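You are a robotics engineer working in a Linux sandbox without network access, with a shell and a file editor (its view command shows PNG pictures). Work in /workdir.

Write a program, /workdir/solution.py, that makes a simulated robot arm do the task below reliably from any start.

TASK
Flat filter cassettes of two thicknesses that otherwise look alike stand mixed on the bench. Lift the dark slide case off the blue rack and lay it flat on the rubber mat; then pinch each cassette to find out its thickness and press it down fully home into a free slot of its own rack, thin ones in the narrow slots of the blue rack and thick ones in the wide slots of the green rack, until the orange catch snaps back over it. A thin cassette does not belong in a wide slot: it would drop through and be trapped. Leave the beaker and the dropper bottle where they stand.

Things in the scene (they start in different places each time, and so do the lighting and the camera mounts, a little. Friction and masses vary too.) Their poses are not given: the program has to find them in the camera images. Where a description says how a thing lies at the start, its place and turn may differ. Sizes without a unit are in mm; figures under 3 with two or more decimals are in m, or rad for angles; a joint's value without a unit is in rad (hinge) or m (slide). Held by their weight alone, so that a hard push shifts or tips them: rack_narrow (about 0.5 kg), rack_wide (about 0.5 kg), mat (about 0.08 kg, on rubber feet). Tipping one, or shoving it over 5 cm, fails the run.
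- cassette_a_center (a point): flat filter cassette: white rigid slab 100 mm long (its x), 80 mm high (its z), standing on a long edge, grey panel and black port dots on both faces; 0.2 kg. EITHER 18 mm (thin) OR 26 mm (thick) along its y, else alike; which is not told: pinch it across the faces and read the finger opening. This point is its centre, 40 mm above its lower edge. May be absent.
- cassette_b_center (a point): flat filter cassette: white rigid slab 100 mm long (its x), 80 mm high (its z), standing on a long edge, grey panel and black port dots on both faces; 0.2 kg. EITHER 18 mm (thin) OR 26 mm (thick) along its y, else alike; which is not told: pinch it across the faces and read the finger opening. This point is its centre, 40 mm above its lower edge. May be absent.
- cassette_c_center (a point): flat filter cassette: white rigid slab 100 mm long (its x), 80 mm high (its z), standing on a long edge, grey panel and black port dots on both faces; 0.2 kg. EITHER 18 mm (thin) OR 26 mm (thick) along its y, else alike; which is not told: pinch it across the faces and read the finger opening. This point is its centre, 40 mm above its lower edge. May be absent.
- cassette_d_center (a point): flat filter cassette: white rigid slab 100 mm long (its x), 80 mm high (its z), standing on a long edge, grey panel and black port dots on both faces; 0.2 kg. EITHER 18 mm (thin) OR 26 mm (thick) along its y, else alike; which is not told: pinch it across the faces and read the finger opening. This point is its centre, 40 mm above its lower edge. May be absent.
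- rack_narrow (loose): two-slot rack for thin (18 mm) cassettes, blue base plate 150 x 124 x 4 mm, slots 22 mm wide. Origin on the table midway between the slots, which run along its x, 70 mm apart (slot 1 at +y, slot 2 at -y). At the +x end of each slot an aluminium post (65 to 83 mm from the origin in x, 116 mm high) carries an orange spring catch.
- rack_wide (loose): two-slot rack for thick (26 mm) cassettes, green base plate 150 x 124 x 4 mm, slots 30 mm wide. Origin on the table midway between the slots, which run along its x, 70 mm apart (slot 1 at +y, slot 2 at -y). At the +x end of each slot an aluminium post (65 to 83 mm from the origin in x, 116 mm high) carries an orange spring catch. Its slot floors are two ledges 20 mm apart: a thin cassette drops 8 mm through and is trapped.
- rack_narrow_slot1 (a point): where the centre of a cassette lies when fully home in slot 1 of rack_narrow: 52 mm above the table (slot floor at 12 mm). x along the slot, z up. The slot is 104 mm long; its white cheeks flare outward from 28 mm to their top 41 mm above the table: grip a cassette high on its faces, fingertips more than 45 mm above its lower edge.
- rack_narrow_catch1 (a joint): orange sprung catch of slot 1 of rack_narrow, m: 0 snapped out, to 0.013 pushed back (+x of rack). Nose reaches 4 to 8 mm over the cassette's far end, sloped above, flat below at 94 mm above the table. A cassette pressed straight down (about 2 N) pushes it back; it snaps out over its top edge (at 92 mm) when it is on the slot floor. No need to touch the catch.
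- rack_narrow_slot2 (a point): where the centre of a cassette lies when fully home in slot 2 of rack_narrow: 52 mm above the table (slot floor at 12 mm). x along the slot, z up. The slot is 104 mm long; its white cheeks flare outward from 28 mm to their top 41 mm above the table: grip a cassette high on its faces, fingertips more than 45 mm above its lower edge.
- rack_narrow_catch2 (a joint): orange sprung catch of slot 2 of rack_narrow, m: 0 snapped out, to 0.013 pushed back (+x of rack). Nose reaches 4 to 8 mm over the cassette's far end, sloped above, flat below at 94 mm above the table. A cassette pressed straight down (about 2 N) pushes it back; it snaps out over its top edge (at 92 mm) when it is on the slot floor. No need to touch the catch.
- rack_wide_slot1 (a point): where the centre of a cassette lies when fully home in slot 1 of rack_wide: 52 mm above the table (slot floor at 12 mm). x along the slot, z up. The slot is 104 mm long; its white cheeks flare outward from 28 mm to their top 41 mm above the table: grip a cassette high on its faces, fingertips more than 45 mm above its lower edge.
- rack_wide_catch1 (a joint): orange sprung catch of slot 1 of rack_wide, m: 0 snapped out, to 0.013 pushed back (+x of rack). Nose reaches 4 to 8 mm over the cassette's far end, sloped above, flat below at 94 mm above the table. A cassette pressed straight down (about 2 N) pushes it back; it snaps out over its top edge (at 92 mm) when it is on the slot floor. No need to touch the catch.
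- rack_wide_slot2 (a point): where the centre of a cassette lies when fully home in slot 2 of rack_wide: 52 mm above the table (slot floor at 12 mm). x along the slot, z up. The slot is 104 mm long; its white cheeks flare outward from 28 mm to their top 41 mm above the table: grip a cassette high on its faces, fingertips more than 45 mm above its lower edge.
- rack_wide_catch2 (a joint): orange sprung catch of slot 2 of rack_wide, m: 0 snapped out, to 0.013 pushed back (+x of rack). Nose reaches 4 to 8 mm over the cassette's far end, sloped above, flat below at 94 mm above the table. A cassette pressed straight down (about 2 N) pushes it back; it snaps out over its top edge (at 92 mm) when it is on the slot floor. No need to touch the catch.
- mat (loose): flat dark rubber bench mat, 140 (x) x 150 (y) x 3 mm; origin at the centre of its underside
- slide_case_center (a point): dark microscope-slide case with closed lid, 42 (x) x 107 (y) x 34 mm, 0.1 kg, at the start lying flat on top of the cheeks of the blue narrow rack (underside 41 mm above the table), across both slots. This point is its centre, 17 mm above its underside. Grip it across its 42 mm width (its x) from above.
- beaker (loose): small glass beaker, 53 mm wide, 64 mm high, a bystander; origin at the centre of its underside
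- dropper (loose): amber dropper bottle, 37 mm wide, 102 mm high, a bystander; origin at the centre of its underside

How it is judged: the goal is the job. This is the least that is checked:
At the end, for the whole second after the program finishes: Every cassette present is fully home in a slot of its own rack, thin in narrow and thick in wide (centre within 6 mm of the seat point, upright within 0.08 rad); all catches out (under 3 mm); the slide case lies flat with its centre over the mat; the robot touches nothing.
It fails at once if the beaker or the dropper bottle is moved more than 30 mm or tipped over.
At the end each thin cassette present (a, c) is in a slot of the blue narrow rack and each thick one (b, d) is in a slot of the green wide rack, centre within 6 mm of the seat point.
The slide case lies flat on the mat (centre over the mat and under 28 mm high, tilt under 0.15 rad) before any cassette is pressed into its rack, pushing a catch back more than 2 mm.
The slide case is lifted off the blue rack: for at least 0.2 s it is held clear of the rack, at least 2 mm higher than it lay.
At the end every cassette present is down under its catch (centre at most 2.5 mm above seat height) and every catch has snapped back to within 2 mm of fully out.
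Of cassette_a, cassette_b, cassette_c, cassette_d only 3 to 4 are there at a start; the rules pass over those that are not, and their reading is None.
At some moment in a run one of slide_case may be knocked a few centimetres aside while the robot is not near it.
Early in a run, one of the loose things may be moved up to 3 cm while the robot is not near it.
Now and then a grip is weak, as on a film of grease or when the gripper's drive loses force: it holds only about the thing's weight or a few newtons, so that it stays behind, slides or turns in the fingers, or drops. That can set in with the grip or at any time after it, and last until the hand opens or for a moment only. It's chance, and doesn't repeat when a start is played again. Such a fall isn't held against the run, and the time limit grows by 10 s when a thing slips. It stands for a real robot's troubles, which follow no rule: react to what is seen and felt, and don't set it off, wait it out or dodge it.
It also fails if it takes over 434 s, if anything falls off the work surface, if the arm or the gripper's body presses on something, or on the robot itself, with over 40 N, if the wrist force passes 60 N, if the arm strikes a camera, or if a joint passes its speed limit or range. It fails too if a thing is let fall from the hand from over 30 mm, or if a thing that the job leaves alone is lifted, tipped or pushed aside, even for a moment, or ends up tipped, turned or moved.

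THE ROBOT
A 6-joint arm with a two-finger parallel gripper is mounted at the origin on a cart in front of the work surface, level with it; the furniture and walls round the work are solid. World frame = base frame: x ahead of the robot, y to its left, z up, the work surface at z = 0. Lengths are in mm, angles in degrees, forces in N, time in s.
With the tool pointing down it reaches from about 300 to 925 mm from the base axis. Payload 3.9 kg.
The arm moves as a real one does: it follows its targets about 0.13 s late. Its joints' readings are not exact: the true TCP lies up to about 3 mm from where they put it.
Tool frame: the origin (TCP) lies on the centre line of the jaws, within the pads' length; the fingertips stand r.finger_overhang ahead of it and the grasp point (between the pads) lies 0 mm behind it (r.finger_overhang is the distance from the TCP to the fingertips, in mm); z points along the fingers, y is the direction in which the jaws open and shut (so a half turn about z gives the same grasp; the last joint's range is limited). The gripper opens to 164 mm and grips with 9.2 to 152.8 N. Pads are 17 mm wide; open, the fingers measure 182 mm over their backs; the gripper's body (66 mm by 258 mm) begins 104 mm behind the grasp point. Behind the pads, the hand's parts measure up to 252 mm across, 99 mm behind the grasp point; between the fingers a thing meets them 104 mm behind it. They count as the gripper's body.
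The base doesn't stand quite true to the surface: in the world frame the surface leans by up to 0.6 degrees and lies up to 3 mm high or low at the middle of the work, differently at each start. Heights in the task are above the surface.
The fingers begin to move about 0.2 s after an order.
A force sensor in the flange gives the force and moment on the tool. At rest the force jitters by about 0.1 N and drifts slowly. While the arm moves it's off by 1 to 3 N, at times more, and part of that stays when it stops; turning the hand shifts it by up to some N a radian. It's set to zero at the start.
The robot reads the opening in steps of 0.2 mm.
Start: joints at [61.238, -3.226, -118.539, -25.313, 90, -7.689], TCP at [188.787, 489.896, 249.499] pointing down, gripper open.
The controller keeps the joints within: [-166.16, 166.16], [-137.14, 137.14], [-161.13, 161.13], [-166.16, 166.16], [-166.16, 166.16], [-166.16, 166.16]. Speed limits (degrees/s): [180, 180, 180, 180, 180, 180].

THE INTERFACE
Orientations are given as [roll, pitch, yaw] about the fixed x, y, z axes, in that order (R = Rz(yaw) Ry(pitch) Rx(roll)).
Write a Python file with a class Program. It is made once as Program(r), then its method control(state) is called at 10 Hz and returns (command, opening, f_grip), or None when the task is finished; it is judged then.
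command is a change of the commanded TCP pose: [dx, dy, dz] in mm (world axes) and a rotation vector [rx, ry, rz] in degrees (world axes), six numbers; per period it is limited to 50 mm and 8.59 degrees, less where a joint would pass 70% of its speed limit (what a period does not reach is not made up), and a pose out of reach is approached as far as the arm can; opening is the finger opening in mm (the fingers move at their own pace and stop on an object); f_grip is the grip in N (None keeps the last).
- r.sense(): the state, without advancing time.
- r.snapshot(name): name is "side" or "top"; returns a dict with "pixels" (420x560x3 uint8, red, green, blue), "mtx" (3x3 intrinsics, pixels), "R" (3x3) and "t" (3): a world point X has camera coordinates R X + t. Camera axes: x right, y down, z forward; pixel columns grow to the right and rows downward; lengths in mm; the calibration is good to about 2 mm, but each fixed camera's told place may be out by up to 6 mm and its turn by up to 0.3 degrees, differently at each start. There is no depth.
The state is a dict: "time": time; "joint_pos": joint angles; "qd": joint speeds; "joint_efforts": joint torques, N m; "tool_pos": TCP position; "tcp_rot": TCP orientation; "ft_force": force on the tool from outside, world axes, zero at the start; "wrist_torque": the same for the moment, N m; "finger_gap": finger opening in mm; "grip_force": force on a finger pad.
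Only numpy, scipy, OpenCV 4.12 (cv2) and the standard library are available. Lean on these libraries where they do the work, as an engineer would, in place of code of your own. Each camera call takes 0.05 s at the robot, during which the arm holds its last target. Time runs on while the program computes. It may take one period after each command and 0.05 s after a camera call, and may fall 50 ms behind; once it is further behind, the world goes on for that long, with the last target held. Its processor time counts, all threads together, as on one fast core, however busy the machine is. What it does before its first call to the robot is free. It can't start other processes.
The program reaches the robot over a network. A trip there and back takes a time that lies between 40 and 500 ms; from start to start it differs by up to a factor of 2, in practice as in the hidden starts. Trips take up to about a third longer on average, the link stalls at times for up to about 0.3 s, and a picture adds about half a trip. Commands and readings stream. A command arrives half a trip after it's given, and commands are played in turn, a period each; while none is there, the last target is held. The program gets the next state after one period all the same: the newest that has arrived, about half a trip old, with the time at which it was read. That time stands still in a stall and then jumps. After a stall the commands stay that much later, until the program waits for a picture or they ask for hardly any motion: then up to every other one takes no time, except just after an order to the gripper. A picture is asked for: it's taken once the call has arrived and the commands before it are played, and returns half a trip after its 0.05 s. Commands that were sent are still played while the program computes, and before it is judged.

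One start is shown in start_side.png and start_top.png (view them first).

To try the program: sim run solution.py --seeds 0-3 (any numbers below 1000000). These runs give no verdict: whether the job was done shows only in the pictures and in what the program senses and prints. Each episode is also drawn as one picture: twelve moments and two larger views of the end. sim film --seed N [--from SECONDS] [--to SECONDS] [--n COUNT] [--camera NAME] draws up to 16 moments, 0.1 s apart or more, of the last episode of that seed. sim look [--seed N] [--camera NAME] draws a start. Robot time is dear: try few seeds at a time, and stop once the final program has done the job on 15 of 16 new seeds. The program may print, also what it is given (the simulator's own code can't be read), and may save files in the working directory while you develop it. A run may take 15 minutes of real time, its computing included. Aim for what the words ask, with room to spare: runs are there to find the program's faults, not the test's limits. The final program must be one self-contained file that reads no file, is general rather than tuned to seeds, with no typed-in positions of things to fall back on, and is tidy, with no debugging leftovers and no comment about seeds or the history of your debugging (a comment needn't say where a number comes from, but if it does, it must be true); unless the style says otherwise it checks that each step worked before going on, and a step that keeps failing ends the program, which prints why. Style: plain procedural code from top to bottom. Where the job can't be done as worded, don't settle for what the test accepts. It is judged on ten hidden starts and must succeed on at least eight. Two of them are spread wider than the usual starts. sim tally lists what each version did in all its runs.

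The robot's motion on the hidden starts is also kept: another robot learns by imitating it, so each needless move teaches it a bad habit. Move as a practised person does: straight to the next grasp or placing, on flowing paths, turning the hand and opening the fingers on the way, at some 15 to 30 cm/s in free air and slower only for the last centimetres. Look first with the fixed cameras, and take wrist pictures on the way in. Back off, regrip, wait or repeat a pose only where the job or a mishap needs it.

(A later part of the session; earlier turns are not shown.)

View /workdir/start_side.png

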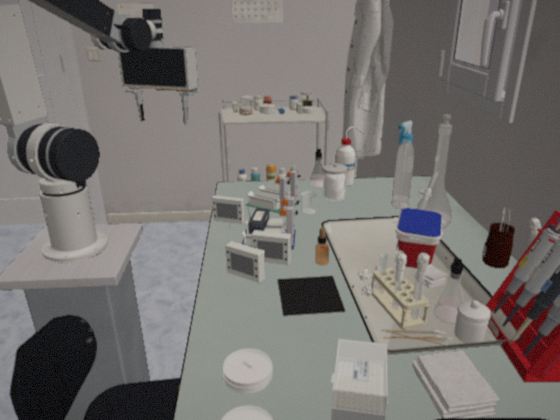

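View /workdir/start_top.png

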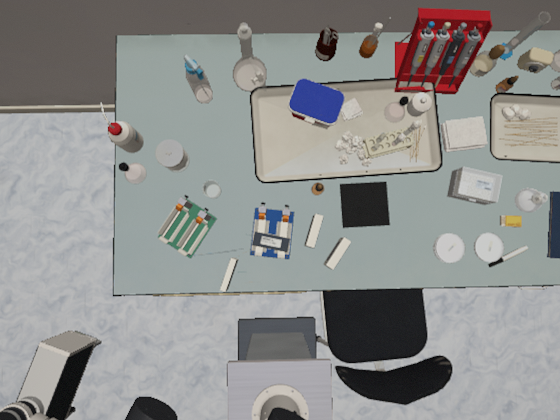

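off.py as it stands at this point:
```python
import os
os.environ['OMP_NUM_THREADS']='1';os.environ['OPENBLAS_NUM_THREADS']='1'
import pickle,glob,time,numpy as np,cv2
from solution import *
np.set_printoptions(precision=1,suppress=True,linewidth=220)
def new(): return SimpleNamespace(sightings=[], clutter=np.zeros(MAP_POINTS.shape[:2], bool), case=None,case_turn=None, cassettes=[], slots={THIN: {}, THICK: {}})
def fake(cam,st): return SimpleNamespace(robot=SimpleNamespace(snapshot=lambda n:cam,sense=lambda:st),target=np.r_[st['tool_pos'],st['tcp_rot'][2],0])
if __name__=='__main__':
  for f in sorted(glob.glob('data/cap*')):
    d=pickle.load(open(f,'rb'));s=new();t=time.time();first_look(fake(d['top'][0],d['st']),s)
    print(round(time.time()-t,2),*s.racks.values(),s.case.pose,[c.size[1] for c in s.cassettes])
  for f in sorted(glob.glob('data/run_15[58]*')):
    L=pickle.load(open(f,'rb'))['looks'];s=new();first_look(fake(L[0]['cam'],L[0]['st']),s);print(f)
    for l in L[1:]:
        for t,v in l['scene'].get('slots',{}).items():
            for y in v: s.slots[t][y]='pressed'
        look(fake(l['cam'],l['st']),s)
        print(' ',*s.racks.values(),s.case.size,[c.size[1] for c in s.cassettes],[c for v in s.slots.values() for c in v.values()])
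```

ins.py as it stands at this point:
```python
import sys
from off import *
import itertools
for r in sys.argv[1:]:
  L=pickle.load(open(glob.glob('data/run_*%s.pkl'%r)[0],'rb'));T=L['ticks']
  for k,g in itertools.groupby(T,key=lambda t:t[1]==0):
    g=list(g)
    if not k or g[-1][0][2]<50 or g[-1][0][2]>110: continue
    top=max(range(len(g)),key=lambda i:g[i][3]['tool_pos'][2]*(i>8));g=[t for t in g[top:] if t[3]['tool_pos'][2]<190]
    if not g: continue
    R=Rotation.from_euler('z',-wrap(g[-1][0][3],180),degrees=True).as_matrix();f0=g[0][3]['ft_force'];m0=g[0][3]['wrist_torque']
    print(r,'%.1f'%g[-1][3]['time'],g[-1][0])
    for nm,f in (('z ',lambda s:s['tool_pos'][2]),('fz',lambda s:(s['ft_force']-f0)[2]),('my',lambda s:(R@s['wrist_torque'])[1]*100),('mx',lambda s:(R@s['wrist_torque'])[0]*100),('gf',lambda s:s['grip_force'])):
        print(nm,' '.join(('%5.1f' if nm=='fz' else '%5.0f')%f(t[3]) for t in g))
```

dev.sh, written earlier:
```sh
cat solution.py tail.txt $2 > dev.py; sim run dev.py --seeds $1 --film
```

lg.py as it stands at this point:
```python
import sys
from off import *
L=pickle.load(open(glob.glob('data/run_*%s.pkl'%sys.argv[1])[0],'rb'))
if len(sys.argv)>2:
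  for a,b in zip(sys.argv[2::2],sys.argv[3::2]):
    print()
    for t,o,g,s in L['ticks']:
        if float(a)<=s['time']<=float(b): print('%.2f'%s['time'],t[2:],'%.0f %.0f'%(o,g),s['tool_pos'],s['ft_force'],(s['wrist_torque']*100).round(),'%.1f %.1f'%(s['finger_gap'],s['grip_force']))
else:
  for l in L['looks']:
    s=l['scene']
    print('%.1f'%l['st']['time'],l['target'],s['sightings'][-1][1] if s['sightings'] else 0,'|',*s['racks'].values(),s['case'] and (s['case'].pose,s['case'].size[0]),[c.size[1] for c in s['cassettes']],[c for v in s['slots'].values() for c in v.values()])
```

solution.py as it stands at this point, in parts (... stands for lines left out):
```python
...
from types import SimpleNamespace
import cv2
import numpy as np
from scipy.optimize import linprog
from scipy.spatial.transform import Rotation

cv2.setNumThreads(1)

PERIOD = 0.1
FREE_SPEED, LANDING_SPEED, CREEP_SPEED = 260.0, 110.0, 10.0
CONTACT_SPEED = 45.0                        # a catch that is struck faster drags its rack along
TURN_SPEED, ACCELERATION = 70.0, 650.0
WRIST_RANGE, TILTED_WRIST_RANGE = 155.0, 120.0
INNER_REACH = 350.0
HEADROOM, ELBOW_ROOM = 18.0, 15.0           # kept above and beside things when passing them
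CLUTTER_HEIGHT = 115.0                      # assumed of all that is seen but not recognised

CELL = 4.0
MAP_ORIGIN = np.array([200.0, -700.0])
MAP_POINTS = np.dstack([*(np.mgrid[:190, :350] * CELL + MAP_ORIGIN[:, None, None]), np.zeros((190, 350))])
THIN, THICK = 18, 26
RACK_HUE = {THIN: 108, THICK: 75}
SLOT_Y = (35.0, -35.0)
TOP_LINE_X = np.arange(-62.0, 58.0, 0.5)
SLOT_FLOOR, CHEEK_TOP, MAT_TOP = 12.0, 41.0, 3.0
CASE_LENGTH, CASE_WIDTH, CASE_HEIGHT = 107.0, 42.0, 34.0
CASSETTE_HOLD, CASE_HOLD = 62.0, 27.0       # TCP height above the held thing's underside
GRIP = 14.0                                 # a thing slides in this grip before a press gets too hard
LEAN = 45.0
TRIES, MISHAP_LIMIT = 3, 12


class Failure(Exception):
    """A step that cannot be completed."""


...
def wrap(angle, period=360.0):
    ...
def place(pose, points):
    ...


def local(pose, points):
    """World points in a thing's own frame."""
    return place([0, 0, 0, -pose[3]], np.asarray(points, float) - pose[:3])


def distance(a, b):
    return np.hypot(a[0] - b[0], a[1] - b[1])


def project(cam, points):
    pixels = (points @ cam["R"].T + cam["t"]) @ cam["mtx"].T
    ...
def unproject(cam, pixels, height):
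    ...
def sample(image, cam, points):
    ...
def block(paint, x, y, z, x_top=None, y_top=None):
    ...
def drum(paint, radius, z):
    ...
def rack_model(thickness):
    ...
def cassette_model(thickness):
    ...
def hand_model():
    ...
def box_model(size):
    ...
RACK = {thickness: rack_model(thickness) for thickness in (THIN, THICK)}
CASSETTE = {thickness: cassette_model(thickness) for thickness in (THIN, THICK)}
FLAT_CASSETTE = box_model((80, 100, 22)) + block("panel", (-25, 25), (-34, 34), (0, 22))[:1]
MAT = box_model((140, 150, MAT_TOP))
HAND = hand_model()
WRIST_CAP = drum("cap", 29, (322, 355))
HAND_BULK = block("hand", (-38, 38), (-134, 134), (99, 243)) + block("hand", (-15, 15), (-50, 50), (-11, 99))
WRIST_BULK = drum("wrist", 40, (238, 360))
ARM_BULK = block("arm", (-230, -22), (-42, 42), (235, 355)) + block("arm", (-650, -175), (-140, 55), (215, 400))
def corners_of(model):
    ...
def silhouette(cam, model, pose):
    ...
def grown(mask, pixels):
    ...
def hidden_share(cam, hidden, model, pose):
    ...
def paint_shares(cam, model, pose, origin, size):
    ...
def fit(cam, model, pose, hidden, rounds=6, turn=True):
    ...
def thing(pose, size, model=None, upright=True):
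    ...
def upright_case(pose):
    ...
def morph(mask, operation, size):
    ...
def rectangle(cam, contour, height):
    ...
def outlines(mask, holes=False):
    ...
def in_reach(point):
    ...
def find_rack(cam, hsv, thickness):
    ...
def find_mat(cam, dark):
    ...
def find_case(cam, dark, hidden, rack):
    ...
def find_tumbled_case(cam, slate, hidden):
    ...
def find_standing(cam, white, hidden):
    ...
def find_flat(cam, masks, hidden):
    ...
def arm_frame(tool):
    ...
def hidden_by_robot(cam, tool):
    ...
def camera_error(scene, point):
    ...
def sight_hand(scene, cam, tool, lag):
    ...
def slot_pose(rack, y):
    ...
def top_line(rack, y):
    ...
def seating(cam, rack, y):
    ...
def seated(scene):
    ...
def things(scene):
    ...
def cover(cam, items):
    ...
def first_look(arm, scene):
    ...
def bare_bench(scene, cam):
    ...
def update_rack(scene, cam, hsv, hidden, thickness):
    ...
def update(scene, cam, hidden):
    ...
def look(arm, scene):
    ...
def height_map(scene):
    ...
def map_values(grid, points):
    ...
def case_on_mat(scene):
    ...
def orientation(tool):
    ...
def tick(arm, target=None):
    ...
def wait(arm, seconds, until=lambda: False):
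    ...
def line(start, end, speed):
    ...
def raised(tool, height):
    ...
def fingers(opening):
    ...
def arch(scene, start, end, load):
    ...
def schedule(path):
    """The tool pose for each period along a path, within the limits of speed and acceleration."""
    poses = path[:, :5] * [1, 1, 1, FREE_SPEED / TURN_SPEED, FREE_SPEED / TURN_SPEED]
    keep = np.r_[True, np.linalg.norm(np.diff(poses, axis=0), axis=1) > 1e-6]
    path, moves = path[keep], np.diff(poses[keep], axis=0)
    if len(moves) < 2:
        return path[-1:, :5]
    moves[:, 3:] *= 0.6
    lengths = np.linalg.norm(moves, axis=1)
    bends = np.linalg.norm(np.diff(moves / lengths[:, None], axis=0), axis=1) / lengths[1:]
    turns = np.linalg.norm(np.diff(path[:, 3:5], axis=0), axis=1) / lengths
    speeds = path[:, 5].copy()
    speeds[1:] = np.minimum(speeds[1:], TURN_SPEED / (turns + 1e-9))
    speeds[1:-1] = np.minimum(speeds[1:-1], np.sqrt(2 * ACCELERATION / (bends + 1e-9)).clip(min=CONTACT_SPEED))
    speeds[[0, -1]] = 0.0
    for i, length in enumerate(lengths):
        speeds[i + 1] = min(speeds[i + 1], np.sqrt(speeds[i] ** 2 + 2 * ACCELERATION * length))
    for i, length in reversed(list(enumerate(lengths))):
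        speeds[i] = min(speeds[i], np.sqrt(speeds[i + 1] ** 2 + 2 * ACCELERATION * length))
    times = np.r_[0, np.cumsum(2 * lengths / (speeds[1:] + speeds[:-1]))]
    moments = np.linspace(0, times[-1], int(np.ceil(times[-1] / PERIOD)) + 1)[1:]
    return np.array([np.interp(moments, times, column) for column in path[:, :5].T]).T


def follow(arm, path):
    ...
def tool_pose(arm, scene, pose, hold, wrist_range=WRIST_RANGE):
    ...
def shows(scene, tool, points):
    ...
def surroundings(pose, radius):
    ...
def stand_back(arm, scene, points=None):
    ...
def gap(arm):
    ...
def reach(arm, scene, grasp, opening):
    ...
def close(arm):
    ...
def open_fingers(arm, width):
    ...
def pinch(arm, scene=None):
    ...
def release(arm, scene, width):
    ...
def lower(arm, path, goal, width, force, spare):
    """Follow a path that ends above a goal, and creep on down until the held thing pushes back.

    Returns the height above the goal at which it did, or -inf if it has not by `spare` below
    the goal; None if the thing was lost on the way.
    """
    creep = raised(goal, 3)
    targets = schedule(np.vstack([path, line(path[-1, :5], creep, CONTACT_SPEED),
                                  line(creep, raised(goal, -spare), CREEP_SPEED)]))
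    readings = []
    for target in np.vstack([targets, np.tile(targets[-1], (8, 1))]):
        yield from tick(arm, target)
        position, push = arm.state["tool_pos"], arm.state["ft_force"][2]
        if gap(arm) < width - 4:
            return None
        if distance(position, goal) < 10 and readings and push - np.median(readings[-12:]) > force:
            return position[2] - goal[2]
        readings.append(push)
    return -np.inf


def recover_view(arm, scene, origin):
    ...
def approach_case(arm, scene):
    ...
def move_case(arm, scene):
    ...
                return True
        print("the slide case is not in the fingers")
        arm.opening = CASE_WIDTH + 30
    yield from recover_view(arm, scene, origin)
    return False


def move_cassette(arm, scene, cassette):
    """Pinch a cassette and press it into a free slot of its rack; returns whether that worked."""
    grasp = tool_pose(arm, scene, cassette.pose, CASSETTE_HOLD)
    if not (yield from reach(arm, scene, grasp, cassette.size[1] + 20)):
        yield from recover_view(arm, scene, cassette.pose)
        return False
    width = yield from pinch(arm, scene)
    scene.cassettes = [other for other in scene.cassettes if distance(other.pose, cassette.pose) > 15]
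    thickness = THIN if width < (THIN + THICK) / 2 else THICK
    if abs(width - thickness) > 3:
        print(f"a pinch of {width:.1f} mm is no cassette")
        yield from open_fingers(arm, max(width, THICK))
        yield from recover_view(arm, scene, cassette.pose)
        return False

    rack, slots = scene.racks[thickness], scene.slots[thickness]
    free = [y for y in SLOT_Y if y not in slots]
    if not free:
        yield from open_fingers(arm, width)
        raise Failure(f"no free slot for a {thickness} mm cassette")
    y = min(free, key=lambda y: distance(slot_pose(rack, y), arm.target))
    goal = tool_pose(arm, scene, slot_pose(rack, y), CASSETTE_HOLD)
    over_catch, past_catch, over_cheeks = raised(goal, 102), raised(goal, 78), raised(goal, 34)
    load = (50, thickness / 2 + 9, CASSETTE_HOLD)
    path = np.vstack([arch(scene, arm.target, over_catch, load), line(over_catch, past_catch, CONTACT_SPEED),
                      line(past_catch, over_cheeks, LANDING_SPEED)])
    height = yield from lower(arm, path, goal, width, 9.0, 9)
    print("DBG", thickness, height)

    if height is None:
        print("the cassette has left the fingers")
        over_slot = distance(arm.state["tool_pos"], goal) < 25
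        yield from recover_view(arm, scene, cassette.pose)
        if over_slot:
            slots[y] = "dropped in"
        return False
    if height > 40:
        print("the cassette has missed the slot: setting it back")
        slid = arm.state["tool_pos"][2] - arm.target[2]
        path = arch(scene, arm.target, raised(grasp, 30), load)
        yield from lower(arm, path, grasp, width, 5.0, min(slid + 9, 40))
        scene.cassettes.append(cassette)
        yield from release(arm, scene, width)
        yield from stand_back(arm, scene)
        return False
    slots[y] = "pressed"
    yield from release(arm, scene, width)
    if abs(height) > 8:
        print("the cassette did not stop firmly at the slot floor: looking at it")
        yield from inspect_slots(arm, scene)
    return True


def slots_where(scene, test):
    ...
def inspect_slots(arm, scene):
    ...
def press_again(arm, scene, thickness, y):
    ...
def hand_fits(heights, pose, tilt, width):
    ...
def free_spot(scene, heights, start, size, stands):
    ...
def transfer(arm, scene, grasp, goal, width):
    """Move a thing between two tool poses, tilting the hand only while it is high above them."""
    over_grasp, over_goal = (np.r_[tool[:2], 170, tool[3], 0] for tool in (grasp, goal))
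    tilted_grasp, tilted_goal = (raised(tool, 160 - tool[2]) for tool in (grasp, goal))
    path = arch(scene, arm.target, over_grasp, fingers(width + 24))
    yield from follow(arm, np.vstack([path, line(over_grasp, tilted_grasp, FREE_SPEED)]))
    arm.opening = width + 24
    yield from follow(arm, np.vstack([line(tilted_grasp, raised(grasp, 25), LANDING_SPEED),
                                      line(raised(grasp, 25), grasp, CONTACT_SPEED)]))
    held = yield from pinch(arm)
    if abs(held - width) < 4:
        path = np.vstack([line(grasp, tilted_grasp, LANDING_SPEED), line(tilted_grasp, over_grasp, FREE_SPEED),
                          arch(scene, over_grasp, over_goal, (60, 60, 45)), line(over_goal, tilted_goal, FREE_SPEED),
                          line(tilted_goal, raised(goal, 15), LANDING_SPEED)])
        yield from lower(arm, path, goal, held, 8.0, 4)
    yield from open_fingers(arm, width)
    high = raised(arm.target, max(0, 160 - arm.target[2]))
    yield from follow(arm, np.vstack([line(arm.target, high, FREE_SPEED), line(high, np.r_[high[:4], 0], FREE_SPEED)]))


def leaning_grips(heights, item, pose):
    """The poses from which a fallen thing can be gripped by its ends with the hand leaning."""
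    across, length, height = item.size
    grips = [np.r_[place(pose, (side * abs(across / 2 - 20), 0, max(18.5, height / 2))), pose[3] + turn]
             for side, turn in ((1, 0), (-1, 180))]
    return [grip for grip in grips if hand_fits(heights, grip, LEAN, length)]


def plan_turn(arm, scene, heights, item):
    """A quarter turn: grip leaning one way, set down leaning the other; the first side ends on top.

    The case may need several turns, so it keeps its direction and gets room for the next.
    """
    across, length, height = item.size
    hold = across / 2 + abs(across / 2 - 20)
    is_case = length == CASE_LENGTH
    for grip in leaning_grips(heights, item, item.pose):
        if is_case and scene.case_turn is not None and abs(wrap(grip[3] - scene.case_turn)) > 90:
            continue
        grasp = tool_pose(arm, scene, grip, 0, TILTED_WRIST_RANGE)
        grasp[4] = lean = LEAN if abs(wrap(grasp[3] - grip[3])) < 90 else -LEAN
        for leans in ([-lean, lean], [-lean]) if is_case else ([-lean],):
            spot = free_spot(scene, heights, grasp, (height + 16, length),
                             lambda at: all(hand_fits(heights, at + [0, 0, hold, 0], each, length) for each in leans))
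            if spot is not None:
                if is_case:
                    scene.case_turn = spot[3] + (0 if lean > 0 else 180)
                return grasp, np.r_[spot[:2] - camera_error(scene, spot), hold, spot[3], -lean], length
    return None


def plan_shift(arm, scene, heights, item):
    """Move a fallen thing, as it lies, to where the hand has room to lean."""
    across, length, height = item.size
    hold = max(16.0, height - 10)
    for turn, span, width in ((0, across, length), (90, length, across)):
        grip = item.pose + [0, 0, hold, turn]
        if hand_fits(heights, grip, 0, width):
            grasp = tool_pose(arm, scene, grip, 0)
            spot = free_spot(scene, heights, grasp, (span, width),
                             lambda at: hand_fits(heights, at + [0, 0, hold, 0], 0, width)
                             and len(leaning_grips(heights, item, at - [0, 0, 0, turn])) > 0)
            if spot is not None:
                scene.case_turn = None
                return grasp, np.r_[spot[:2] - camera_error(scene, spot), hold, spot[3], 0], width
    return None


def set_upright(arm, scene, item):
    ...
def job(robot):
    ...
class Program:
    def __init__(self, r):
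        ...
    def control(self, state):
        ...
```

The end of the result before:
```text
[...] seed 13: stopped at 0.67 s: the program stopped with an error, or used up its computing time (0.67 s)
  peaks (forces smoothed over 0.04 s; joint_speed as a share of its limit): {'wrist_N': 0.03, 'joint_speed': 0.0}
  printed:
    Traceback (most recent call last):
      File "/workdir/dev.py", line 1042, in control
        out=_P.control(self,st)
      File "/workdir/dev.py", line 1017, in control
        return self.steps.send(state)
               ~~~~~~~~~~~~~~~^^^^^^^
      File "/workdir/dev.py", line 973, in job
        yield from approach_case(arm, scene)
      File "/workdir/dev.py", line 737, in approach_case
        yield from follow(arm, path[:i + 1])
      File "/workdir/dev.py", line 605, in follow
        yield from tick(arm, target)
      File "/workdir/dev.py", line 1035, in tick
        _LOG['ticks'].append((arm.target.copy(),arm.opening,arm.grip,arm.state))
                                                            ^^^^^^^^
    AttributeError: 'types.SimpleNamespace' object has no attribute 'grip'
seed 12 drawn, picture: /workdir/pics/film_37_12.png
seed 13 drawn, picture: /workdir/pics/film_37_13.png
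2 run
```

```bash
cd /workdir; sed -i 's/arm.grip,/GRIP,/' tail.txt; wc solution.py; grep -o '^def [a-z_]*' solution.py | sort | uniq -d; sh dev.sh 6; sh dev.sh 12-13 x3.txt
```

```text
 1022  5964 47303 solution.py
seed 6: ran (51.58 s, 0.73 s of it while the program computed)
  peaks (forces smoothed over 0.04 s; joint_speed as a share of its limit): {'wrist_N': 26.43, 'joint_speed': 0.4}
  printed:
    [20.4] DBG 18 7.523587352642124
    [29.1] DBG 18 0.7859059828386563
    [38.9] DBG 26 1.01080642561611
    [47.0] DBG 26 1.4992825841628274
    [49.4] done: the slide case is on the mat and 4 cassettes are home
    [49.4] data/run_16540649114.pkl
seed 6 drawn, picture: /workdir/pics/film_38_6.png
1 run
seed 12: ran (103.71 s, 1.42 s of it while the program computed)
  peaks (forces smoothed over 0.04 s; joint_speed as a share of its limit): {'wrist_N': 51.16, 'joint_speed': 0.46}
  printed:
    [17.8] DBG 18 None
    [17.8] the cassette has left the fingers
    [26.7] DBG 18 None
    [26.7] the cassette has left the fingers
    [31.9] the grip is weak: gripping again
    [39.2] DBG 26 3.5696368568804218
    [39.4] righting a cassette
    [53.7] righting a cassette
    [76.0] DBG 18 2.0273548983432192
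    [76.2] righting a cassette
    [99.0] DBG 18 2.4761484123924618
    [101.5] done: the slide case is on the mat and 3 cassettes are home
    [101.5] data/run_16658437450.pkl
seed 13: ran (84.82 s, 1.18 s of it while the program computed)
  peaks (forces smoothed over 0.04 s; joint_speed as a share of its limit): {'wrist_N': 27.65, 'joint_speed': 0.58}
  printed:
    [18.6] DBG 18 None
    [18.6] the cassette has left the fingers
    [28.5] DBG 26 None
    [28.5] the cassette has left the fingers
    [39.0] DBG 18 -0.5335636308866185
    [39.1] righting a cassette
    [53.5] righting a cassette
    [78.0] DBG 18 -inf
    [78.2] the cassette did not stop firmly at the slot floor: looking at it
    [82.6] stopped: a cassette is lost
    [82.6] data/run_16642269443.pkl
seed 12 drawn, picture: /workdir/pics/film_40_12.png
seed 13 drawn, picture: /workdir/pics/film_40_13.png
2 run
```

```bash
cd /workdir; cat > lk.py <<'E'
import sys
from off import *
L=pickle.load(open(glob.glob('data/run_*%s.pkl'%sys.argv[1])[0],'rb'))
ims=[]
for l in L['looks']:
    if l['target'][2]>120:
        im=cv2.resize(l['cam']['pixels'][140:320,100:460,::-1],None,fx=1.7,fy=1.7,interpolation=cv2.INTER_CUBIC).copy();cv2.putText(im,'%.1f'%l['st']['time'],(5,20),0,.6,(0,255,255));ims.append(im)
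ims+=[ims[0]*0]*(-len(ims)%3)
cv2.imwrite(sys.argv[2],np.vstack([np.hstack(ims[i:i+3]) for i in range(0,len(ims),3)]))
E
python3 lk.py 7450 m0.png; python3 lk.py 9443 m1.png; python3 lg.py 9114; python3 ins.py 9114 | grep -v ^gf | cut -c1-250;python3 lg.py 9443; python3 - <<'E'
from off import *
L=pickle.load(open(glob.glob('data/run*7450.pkl')[0],'rb'))
for t,o,g,s in L['ticks']:
    if np.linalg.norm(s['ft_force'])>22: print('%.1f'%s['time'],t,o,s['tool_pos'],s['ft_force'],s['finger_gap'])
E
```

View /workdir/m0.png

View /workdir/m1.png

```text
4.3 [ 426.9 -173.1  175.3   88.3    0. ] [-1.4  2.4] | [ 460.8 -387.2    0.     1.3] [528.3 344.6   0.    7.9] (array([ 444.3, -390.1,   41. ,   96.2]), 107.0) [26, 26, 18, 18] []
7.0 [ 445.6 -392.4   68.    96.2    0. ] [-0.  -0.3] | [ 460.8 -387.2    0.     1.3] [528.3 344.6   0.    7.9] (array([ 444.3, -390.1,   41. ,   96.2]), 107.0) [26, 18, 26, 18] []
12.5 [603.9  22.1  24.6  91.4   0. ] [-1.4  0.4] | [ 460.8 -387.6    0.     1.6] [528.3 344.6   0.    7.9] (array([602.8,  23.8,   3. ,  91.4]), 107.0) [18, 26, 18, 26] []
15.9 [542.1 -97.6  62.    8.6   0. ] [-1.3  0.1] | [ 460.8 -387.6    0.     1.6] [528.3 344.6   0.    7.9] (array([603.6,  24.5,   3. ,  91.4]), 107.0) [26, 18, 18, 26] []
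21.3 [ 460.4 -353.1   71.5    1.6    0. ] [-0.1 -1.8] | [ 460.8 -387.6    0.     1.6] [528.3 344.6   0.    7.9] (array([603.9,  74.3,   3. ,  91.4]), 107.0) [26, 18, 26] ['pressed']
24.3 [ 502.8 -136.4   62.   -30.2    0. ] [-1.  -0.5] | [ 464.3 -389.8    0.     2. ] [528.3 344.6   0.    7.9] (array([603.9,  74.3,   3. ,  91.4]), 107.0) [26, 26, 18] ['home']
29.9 [ 465.8 -424.1   67.6    2.     0. ] [ 0.4 -2. ] | [ 464.3 -389.8    0.     2. ] [528.3 344.6   0.    7.9] (array([603.9,  74.3,   3. ,  91.4]), 107.0) [26, 26] ['home', 'pressed']
33.9 [467.3  13.   62.   74.6   0. ] [-2.5 -0. ] | [ 466.6 -390.3    0.     3.2] [528.3 344.6   0.    7.9] (array([603.9,  74.3,   3. ,  91.4]), 107.0) [26, 26] ['home', 'home']
39.8 [534.9 309.8  67.5   7.9   0. ] [-1.7  0.5] | [ 466.7 -390.3    0.     3.2] [528.3 344.6   0.    7.9] (array([603.9,  74.3,   3. ,  91.4]), 107.0) [26] ['home', 'home', 'pressed']
42.4 [533.6 153.3  62.   12.3   0. ] [-1.8 -0.9] | [ 466.8 -390.3    0.     3.2] [530.9 343.4   0.    9. ] (array([603.9,  74.3,   3. ,  91.4]), 107.0) [26] ['home', 'home', 'pressed']
47.8 [527.  378.1  68.5   9.    0. ] [-2.3  0.6] | [ 466.8 -390.4    0.     3.2] [530.9 343.4   0.    9. ] (array([603.9,  74.3,   3. ,  91.4]), 107.0) [] ['home', 'home', 'pressed', 'pressed']
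50.0 [406.7 290.8 170.    4.5   0. ] [-1.3  0.1] | [ 466.8 -390.4    0.     3.2] [532.5 343.3   0.    8.6] (array([603.9,  74.3,   3. ,  91.4]), 107.0) [] ['home', 'home', 'home', 'home']
9114 20.4 [ 460.4 -353.1   71.5    1.6    0. ]
z    179   173   169   164   160   155   149   140   130   120   112   106   101    96    93    91    83    82
fz   0.0   1.3   2.1   1.0   1.0   1.1   1.7   1.7   1.0   1.1   1.2   0.6   3.7   2.6   1.3   2.0   0.6  27.9
my    -7    17    25    26   -11    -8    -4    -2    -2    -5    -4    -2   -18   -12   -41   -44   -22    91
mx   -16   -14   -18   -17   -14   -17   -17   -18   -17   -18   -18   -18     9   -18   -17   -18   -22   125
9114 29.1 [ 465.8 -424.1   67.6    2.     0. ]
z    186   178   175   167   163   159   155   149   139   131   122   109   104    99    96    91    85    81    78    76    76    75    75
fz   0.0   0.1   1.2   2.3   2.3   1.5   1.5   2.1   1.7   1.3   1.0   0.6   1.3   2.1   1.5   3.3   1.5   2.0  -0.0   0.8   1.3   7.4  15.7
my    -6    -9    -6    19    21    23    25    19    18    18    15    13    14    14    15    -3   -43   -49   -15   -37   -27     8    62
mx   -19   -17   -20   -19   -16   -15   -14   -16   -18   -17   -18   -16   -17   -18   -16   -33   -18   -16   -17   -15   -18    36    66
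9114 38.9 [534.9 309.8  67.5   7.9   0. ]
z    188   176   174   169   165   160   159   151   144   133   123   114   106   101    98    92    88    83    79    78    76    75    75
fz   0.0  -1.5  -0.6   1.1   0.7   0.4   0.2  -0.3   0.7  -0.2  -0.4  -1.6  -0.7  -0.1  -0.4   2.6  -0.1   0.5   0.0  -1.5  -0.4   2.7  13.1
my   -14    -1    -8    18    26    24    21     2     2    -4    -6    -5    -6    -6    -7   -50   -35   -36   -34   -15   -16    -2    88
mx    -9   -15   -13   -15   -14   -12   -14   -13   -14   -13   -14   -14   -14   -15   -13    -8   -10   -15   -11   -11   -14   -36   -34
9114 47.0 [527.  378.1  68.5   9.    0. ]
z    186   178   173   168   163   159   153   147   137   127   116   111   105   100    95    91    89    85    78    76    76    75
fz   0.0   0.2   0.9   1.9   2.1   1.8   2.0   1.6   1.9   1.8   0.3   0.9   0.6   1.2   1.7   3.2   2.1   1.9   0.5   1.2   6.8  11.8
my    -8    -6    -5    19    25    40    25    21    22    21    19    19    20    19    20     2   -22   -41    -0   -19    35    62
mx    -8   -14   -13   -14   -15   -14   -14   -12   -15   -15   -13   -15   -13   -13   -14     5     1   -13    -5   -13   -24   -40
4.3 [ 460.5 -160.5  175.3   80.3    0. ] [5.2 5.6] | [ 542.3 -387.8    0.    -1.8] [545.  332.5   0.  -18.6] (array([ 521.6, -387.7,   41. ,   84.9]), 107.0) [18, 26, 18] []
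6.8 [ 516.8 -392.9   68.    84.9    0. ] [6.6 3.3] | [ 542.3 -387.8    0.    -1.8] [545.  332.5   0.  -18.6] (array([ 521.6, -387.7,   41. ,   84.9]), 107.0) [26, 18, 18] []
11.2 [ 588.5 -108.4   24.6   88.6    0. ] [7.1 2.7] | [ 542.3 -388.3    0.    -1.5] [545.  332.5   0.  -18.6] (array([ 593.9, -103.7,    3. ,   88.6]), 107.0) [18, 18, 26] []
14.1 [ 462.9 -243.6   62.   116.6    0. ] [6.4 3.4] | [ 542.1 -388.4    0.    -1.4] [545.  332.5   0.  -18.6] (array([ 596.8, -103.2,    3. ,   88.9]), 107.0) [26, 18, 18] []
21.4 [ 321.3 -129.   190.     0.     0. ] [5.9 3.4] | [ 542.3 -388.3    0.    -1.6] [544.9 332.5   0.  -18.6] (array([ 598.3, -103.2,    3. ,   88.9]), 107.0) [100, 26, 18] []
24.1 [ 418.7 -131.2   62.    57.1    0. ] [5.9 2.8] | [ 542.3 -388.3    0.    -1.6] [544.9 332.5   0.  -18.6] (array([ 596.8, -103.2,    3. ,   88.9]), 107.0) [18, 100, 26] []
30.4 [334.2 -86.8 190.    0.    0. ] [6.3 3.6] | [ 542.3 -388.3    0.    -1.6] [545.  332.5   0.  -18.6] (array([ 598.3, -103.2,    3. ,   88.9]), 107.0) [100, 18] []
33.2 [473.8 150.6  62.  -22.1   0. ] [6.1 3. ] | [ 542.3 -388.3    0.    -1.6] [545.1 332.7   0.  -18.8] (array([ 596.8, -103.2,    3. ,   88.9]), 107.0) [100, 18] []
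39.8 [ 537.  -356.8   65.6   -1.6    0. ] [6.5 1.9] | [ 542.3 -388.3    0.    -1.6] [544.9 332.5   0.  -18.6] (array([ 596.8, -103.2,    3. ,   88.9]), 107.0) [100] ['pressed']
54.2 [343.6 -21.6 190.    0.    0. ] [6.5 3.6] | [ 544.1 -388.3    0.    -2.1] [544.9 332.5   0.  -18.6] (array([ 617.4, -149.4,    3. ,   88.9]), 107.0) [100] ['home']
69.4 [343.9  -6.2 190.    0.    0. ] [6.5 3.3] | [ 544.3 -388.3    0.    -2.1] [545.  332.5   0.  -18.6] (array([ 617.4, -149.4,    3. ,   88.9]), 107.0) [18] ['home']
71.7 [460.3 -14.4  62.    7.1   0. ] [6.4 3.2] | [ 544.3 -388.3    0.    -2.1] [545.  332.5   0.  -18.6] (array([ 617.4, -149.4,    3. ,   88.9]), 107.0) [18] ['home']
78.8 [ 536.7 -426.1   65.    -2.1    0. ] [6.  3.1] | [ 544.3 -388.3    0.    -2.1] [545.  332.5   0.  -18.6] (array([ 617.4, -149.4,    3. ,   88.9]), 107.0) [] ['home', 'pressed']
81.1 [ 436.  -349.3  165.    -1.3    0. ] [6.4 3. ] | [ 544.9 -387.6    0.    -1.8] [545.  332.5   0.  -18.6] (array([ 617.4, -149.4,    3. ,   88.9]), 107.0) [] ['home', 'home']
83.2 [ 267.1 -222.3  190.     0.     0. ] [5.1 2.8] | [ 544.8 -387.5    0.    -1.8] [545.  332.5   0.  -18.6] (array([ 617.4, -149.4,    3. ,   88.9]), 107.0) [] ['home', 'home']
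9.4 [607.4 278.   23.6  92.6   0. ] 59.88099999999999 [608.8 278.8  29.7] [-12.6  -5.5  23.4] 41.88099999999999
39.4 [ 515.  -324.6   69.5 -155.1    0. ] 44.03999999999999 [ 517.1 -325.7   77.4] [-5.9  5.7 27.4] 25.823
50.3 [461.1 -44.4  12.  -73.7   0. ] 0.0 [462.7 -44.3  16.5] [-7.   4.9 27.3] 99.82
50.3 [461.1 -44.4  12.  -73.7   0. ] 118 [463.  -44.5  16.3] [-8.8  4.7 31.2] 99.82
50.4 [461.1 -44.4  12.  -73.7   0. ] 118 [463.1 -44.7  15.8] [-8.1  3.9 30.3] 99.82
50.5 [461.1 -44.4  12.  -73.7   0. ] 118 [463.2 -44.9  15.3] [-8.2  3.  30.6] 99.82
50.7 [461.1 -44.4  12.  -73.7   0. ] 118 [463.2 -45.1  14.5] [-8.2  2.5 31.5] 99.82
50.7 [461.1 -44.4  12.  -73.7   0. ] 118 [463.3 -45.1  14.6] [-9.2  2.8 32.7] 99.82
50.8 [461.1 -44.4  12.  -73.7   0. ] 118 [463.3 -45.1  14.5] [-9.2  2.1 31.9] 99.82
51.1 [461.1 -44.4  12.  -73.7   0. ] 118 [461.4 -44.9  13.3] [-26.7   1.6  42.5] 108.717
51.1 [461.1 -44.4  15.9 -73.7   0. ] 118 [461.4 -44.8  13.2] [-26.6   1.6  42.3] 108.717
51.3 [461.1 -44.4  24.3 -73.7   0. ] 118 [461.3 -44.9  13.2] [-27.2   1.8  42.2] 108.717
51.4 [461.1 -44.4  39.5 -73.7   0. ] 118 [461.3 -44.8  13.2] [-27.1   1.6  42.4] 108.717
51.5 [461.1 -44.4  60.9 -73.7   0. ] 118 [461.4 -44.9  13.2] [-26.8   1.6  42.4] 108.717
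51.6 [461.1 -44.4  86.  -73.7   0. ] 118 [460.8 -45.   13.4] [-25.6   0.2  30.6] 110.236
76.2 [621.8 -43.7  69.5   9.3   0. ] 36.010999999999996 [623.9 -43.8  75.9] [-9.2  2.  23.5] 18.011
88.0 [460.9  95.6  56.  -71.3  45. ] 118 [462.4  96.5  60.1] [-8.1 -2.3 31.4] 99.82
88.0 [460.9  95.6  56.  -71.3  45. ] 118 [462.7  96.5  59.6] [-7.1 -3.  29.7] 99.82
88.2 [460.9  95.6  56.  -71.3  45. ] 118 [462.9  96.3  58.7] [-6.9 -3.8 31.7] 99.82
88.3 [460.9  95.6  56.  -71.3  45. ] 118 [463.   96.2  58.5] [-6.5 -3.7 30.9] 99.82
88.4 [460.9  95.6  56.  -71.3  45. ] 118 [463.   96.2  58.4] [-7.5 -3.8 33.4] 99.82
88.5 [460.9  95.6  56.  -71.3  45. ] 118 [463.   96.2  58.4] [-7.8 -4.  33.7] 99.82
```

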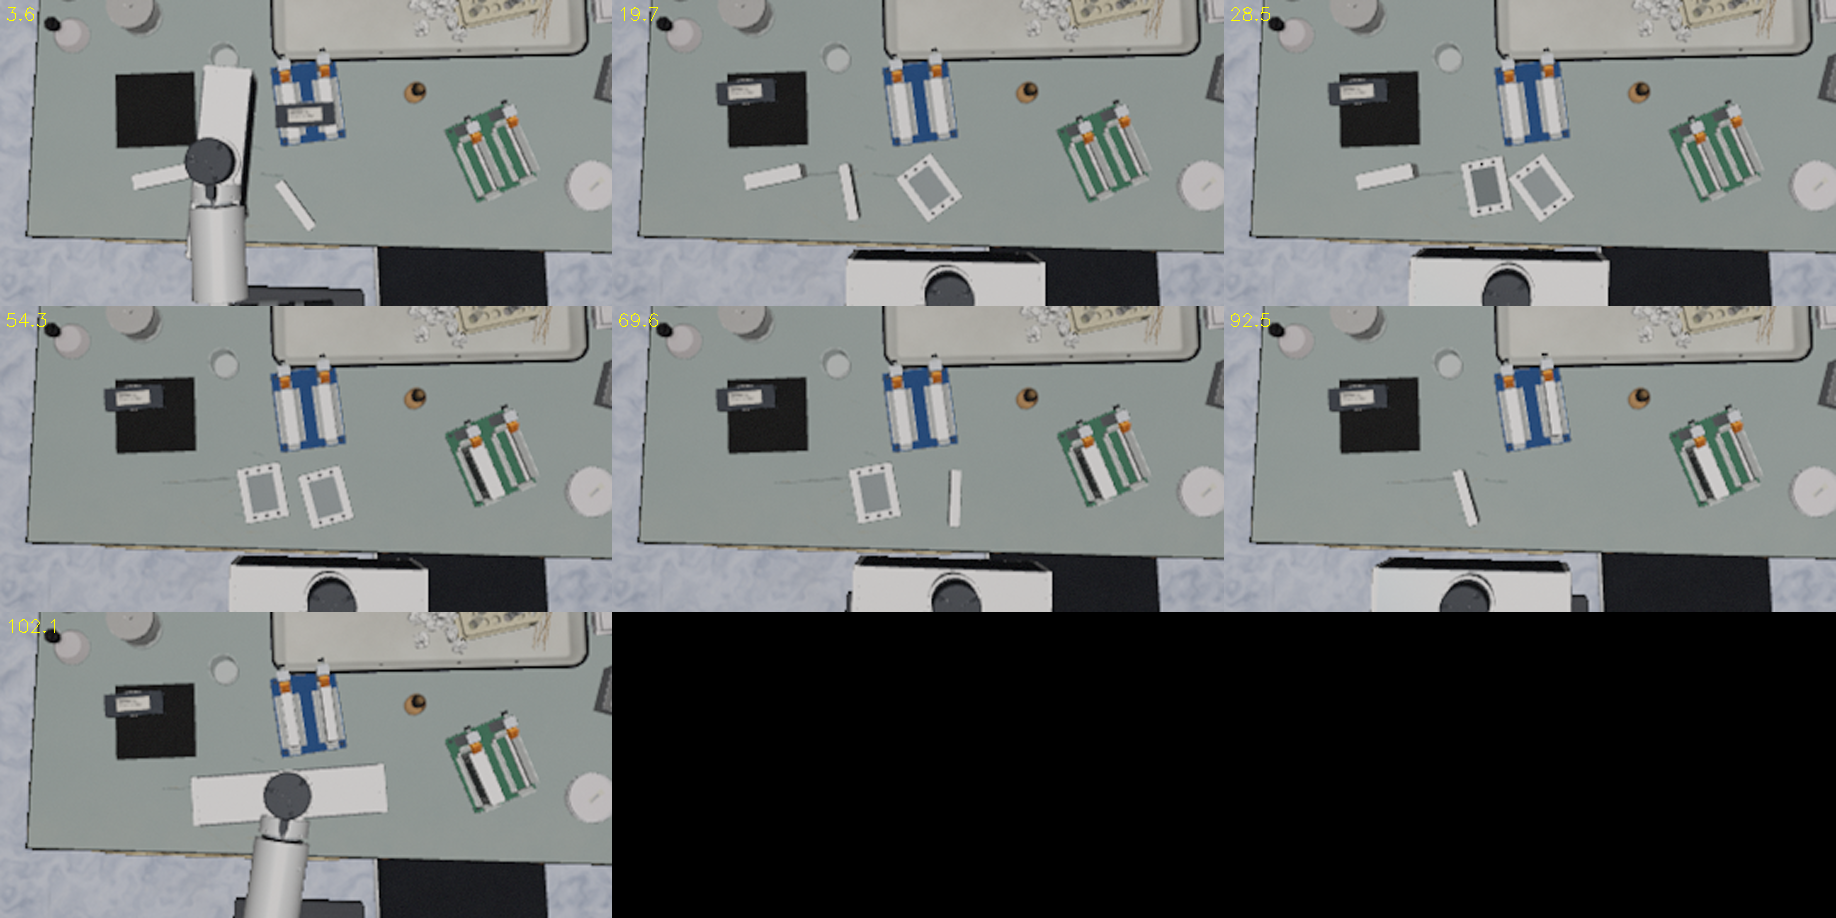

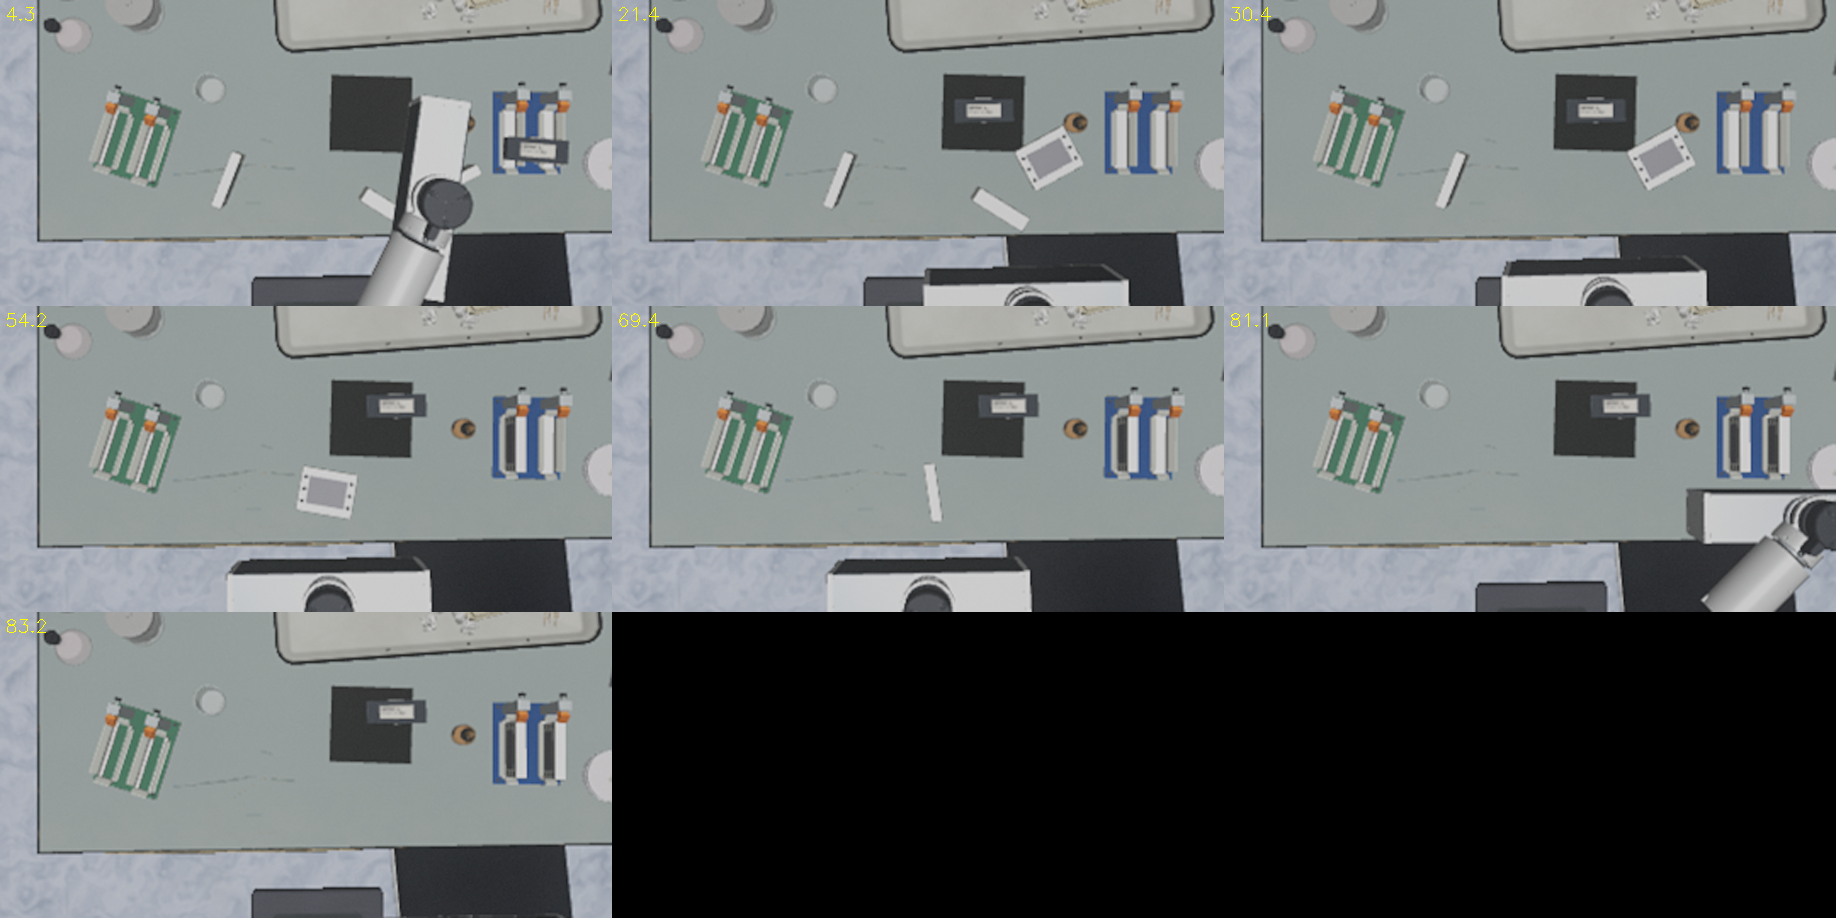

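```bash
cd /workdir; python3 - <<'E'
s=open('solution.py').read()
def sub(a,b):
    global s
    assert s.count(a)==1,a
    s=s.replace(a,b)
def between(a,b,new):
    global s
    i=s.index(a);j=s.index(b,i);s=s[:i]+new+s[j:]
between('FREE_SPEED, LANDING_SPEED','TURN_SPEED','FREE_SPEED, LANDING_SPEED, CONTACT_SPEED, CREEP_SPEED = 260.0, 110.0, 45.0, 10.0\n')
sub('LEAN = 45.0\n','ENTRY_LEAN, RIGHTING_LEAN = 4.0, 45.0\n')
sub('grip, LEAN, length','grip, RIGHTING_LEAN, length')
sub('lean = LEAN if abs(wrap(grasp[3] - grip[3])) < 90 else -LEAN','lean = RIGHTING_LEAN * facing(grasp, grip)')
sub('def distance(a, b):','''def facing(a, b):
    """1 if two poses point more or less the same way, else -1."""
    return 1 if abs(wrap(a[3] - b[3])) < 90 else -1


def distance(a, b):''')
between('    over_catch, past_catch','    height = yield from lower','''    load = (50, thickness / 2 + 9, CASSETTE_HOLD)
    entry = slot_entry(goal, rack)
    path = np.vstack([arch(scene, arm.target, entry[0, :5], load), entry])
''')
sub('def move_cassette(','''def slot_entry(goal, rack):
    """The path down a slot to just above its floor.

    The catch's spring can push a light rack away before the slot holds it. So the cassette comes
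    in leaning back from the catch, and is straightened once its lower edge is between the walls.
    """
    def at(lift, lean):
        back = np.sin(np.radians(lean)) * (lift - 26 + CASSETTE_HOLD)
        return goal + np.r_[place([0, 0, 0, rack[3]], (-back, 0, lift)), 0, -lean * facing(goal, rack)]

    return np.vstack([line(at(100, ENTRY_LEAN), at(34, ENTRY_LEAN), LANDING_SPEED),
                      line(at(34, ENTRY_LEAN), at(20, ENTRY_LEAN), CONTACT_SPEED),
                      line(at(20, ENTRY_LEAN), at(5, 0), CONTACT_SPEED)])


def move_cassette(''')
sub('width, 9.0, 9)','width, 10.0, 9)')
sub('height > 40','height > 25')
sub('distance(position, goal) < 10','distance(position, goal) < 15')
sub('held, 8.0, 4)','held, 8.0, 0.5)')
sub('max(16.0, height - 10)','max(17.0, height - 10)')
open('solution.py','w').write(s)
E
sh dev.sh 6,14,15 || sh dev.sh 14-15
```

```text
seed 6: ran (50.96 s, 0.86 s of it while the program computed)
  peaks (forces smoothed over 0.04 s; joint_speed as a share of its limit): {'wrist_N': 26.46, 'joint_speed': 0.41}
  printed:
    [20.5] DBG 18 0.9726961712890443
    [28.9] DBG 18 0.836553826855706
    [38.3] DBG 26 0.9945159360621716
    [46.2] DBG 26 1.4585502331524793
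    [48.7] done: the slide case is on the mat and 4 cassettes are home
    [48.7] data/run_16823427362.pkl
seed 14: ran (51.67 s, 0.79 s of it while the program computed)
  peaks (forces smoothed over 0.04 s; joint_speed as a share of its limit): {'wrist_N': 36.64, 'joint_speed': 0.48}
  printed:
    [21.1] DBG 18 1.6895849492743196
    [30.5] DBG 26 -0.05863200939450053
    [38.3] DBG 18 1.7428991682974555
    [47.2] DBG 26 2.5075062868524753
    [49.5] done: the slide case is on the mat and 4 cassettes are home
    [49.5] data/run_16829965867.pkl
seed 15: ran (53.2 s, 1.04 s of it while the program computed)
  peaks (forces smoothed over 0.04 s; joint_speed as a share of its limit): {'wrist_N': 29.38, 'joint_speed': 0.4}
  printed:
    [17.3] DBG 18 -0.34382738263563795
    [25.1] DBG 26 -0.5488110624618088
    [32.9] DBG 18 2.4650092189243082
    [48.7] DBG 26 -2.9635912499909267
    [51.2] done: the slide case is on the mat and 4 cassettes are home
    [51.2] data/run_16836699873.pkl
seed 6 drawn, picture: /workdir/pics/film_43_6.png
seed 14 drawn, picture: /workdir/pics/film_43_14.png
seed 15 drawn, picture: /workdir/pics/film_43_15.png
3 run
```

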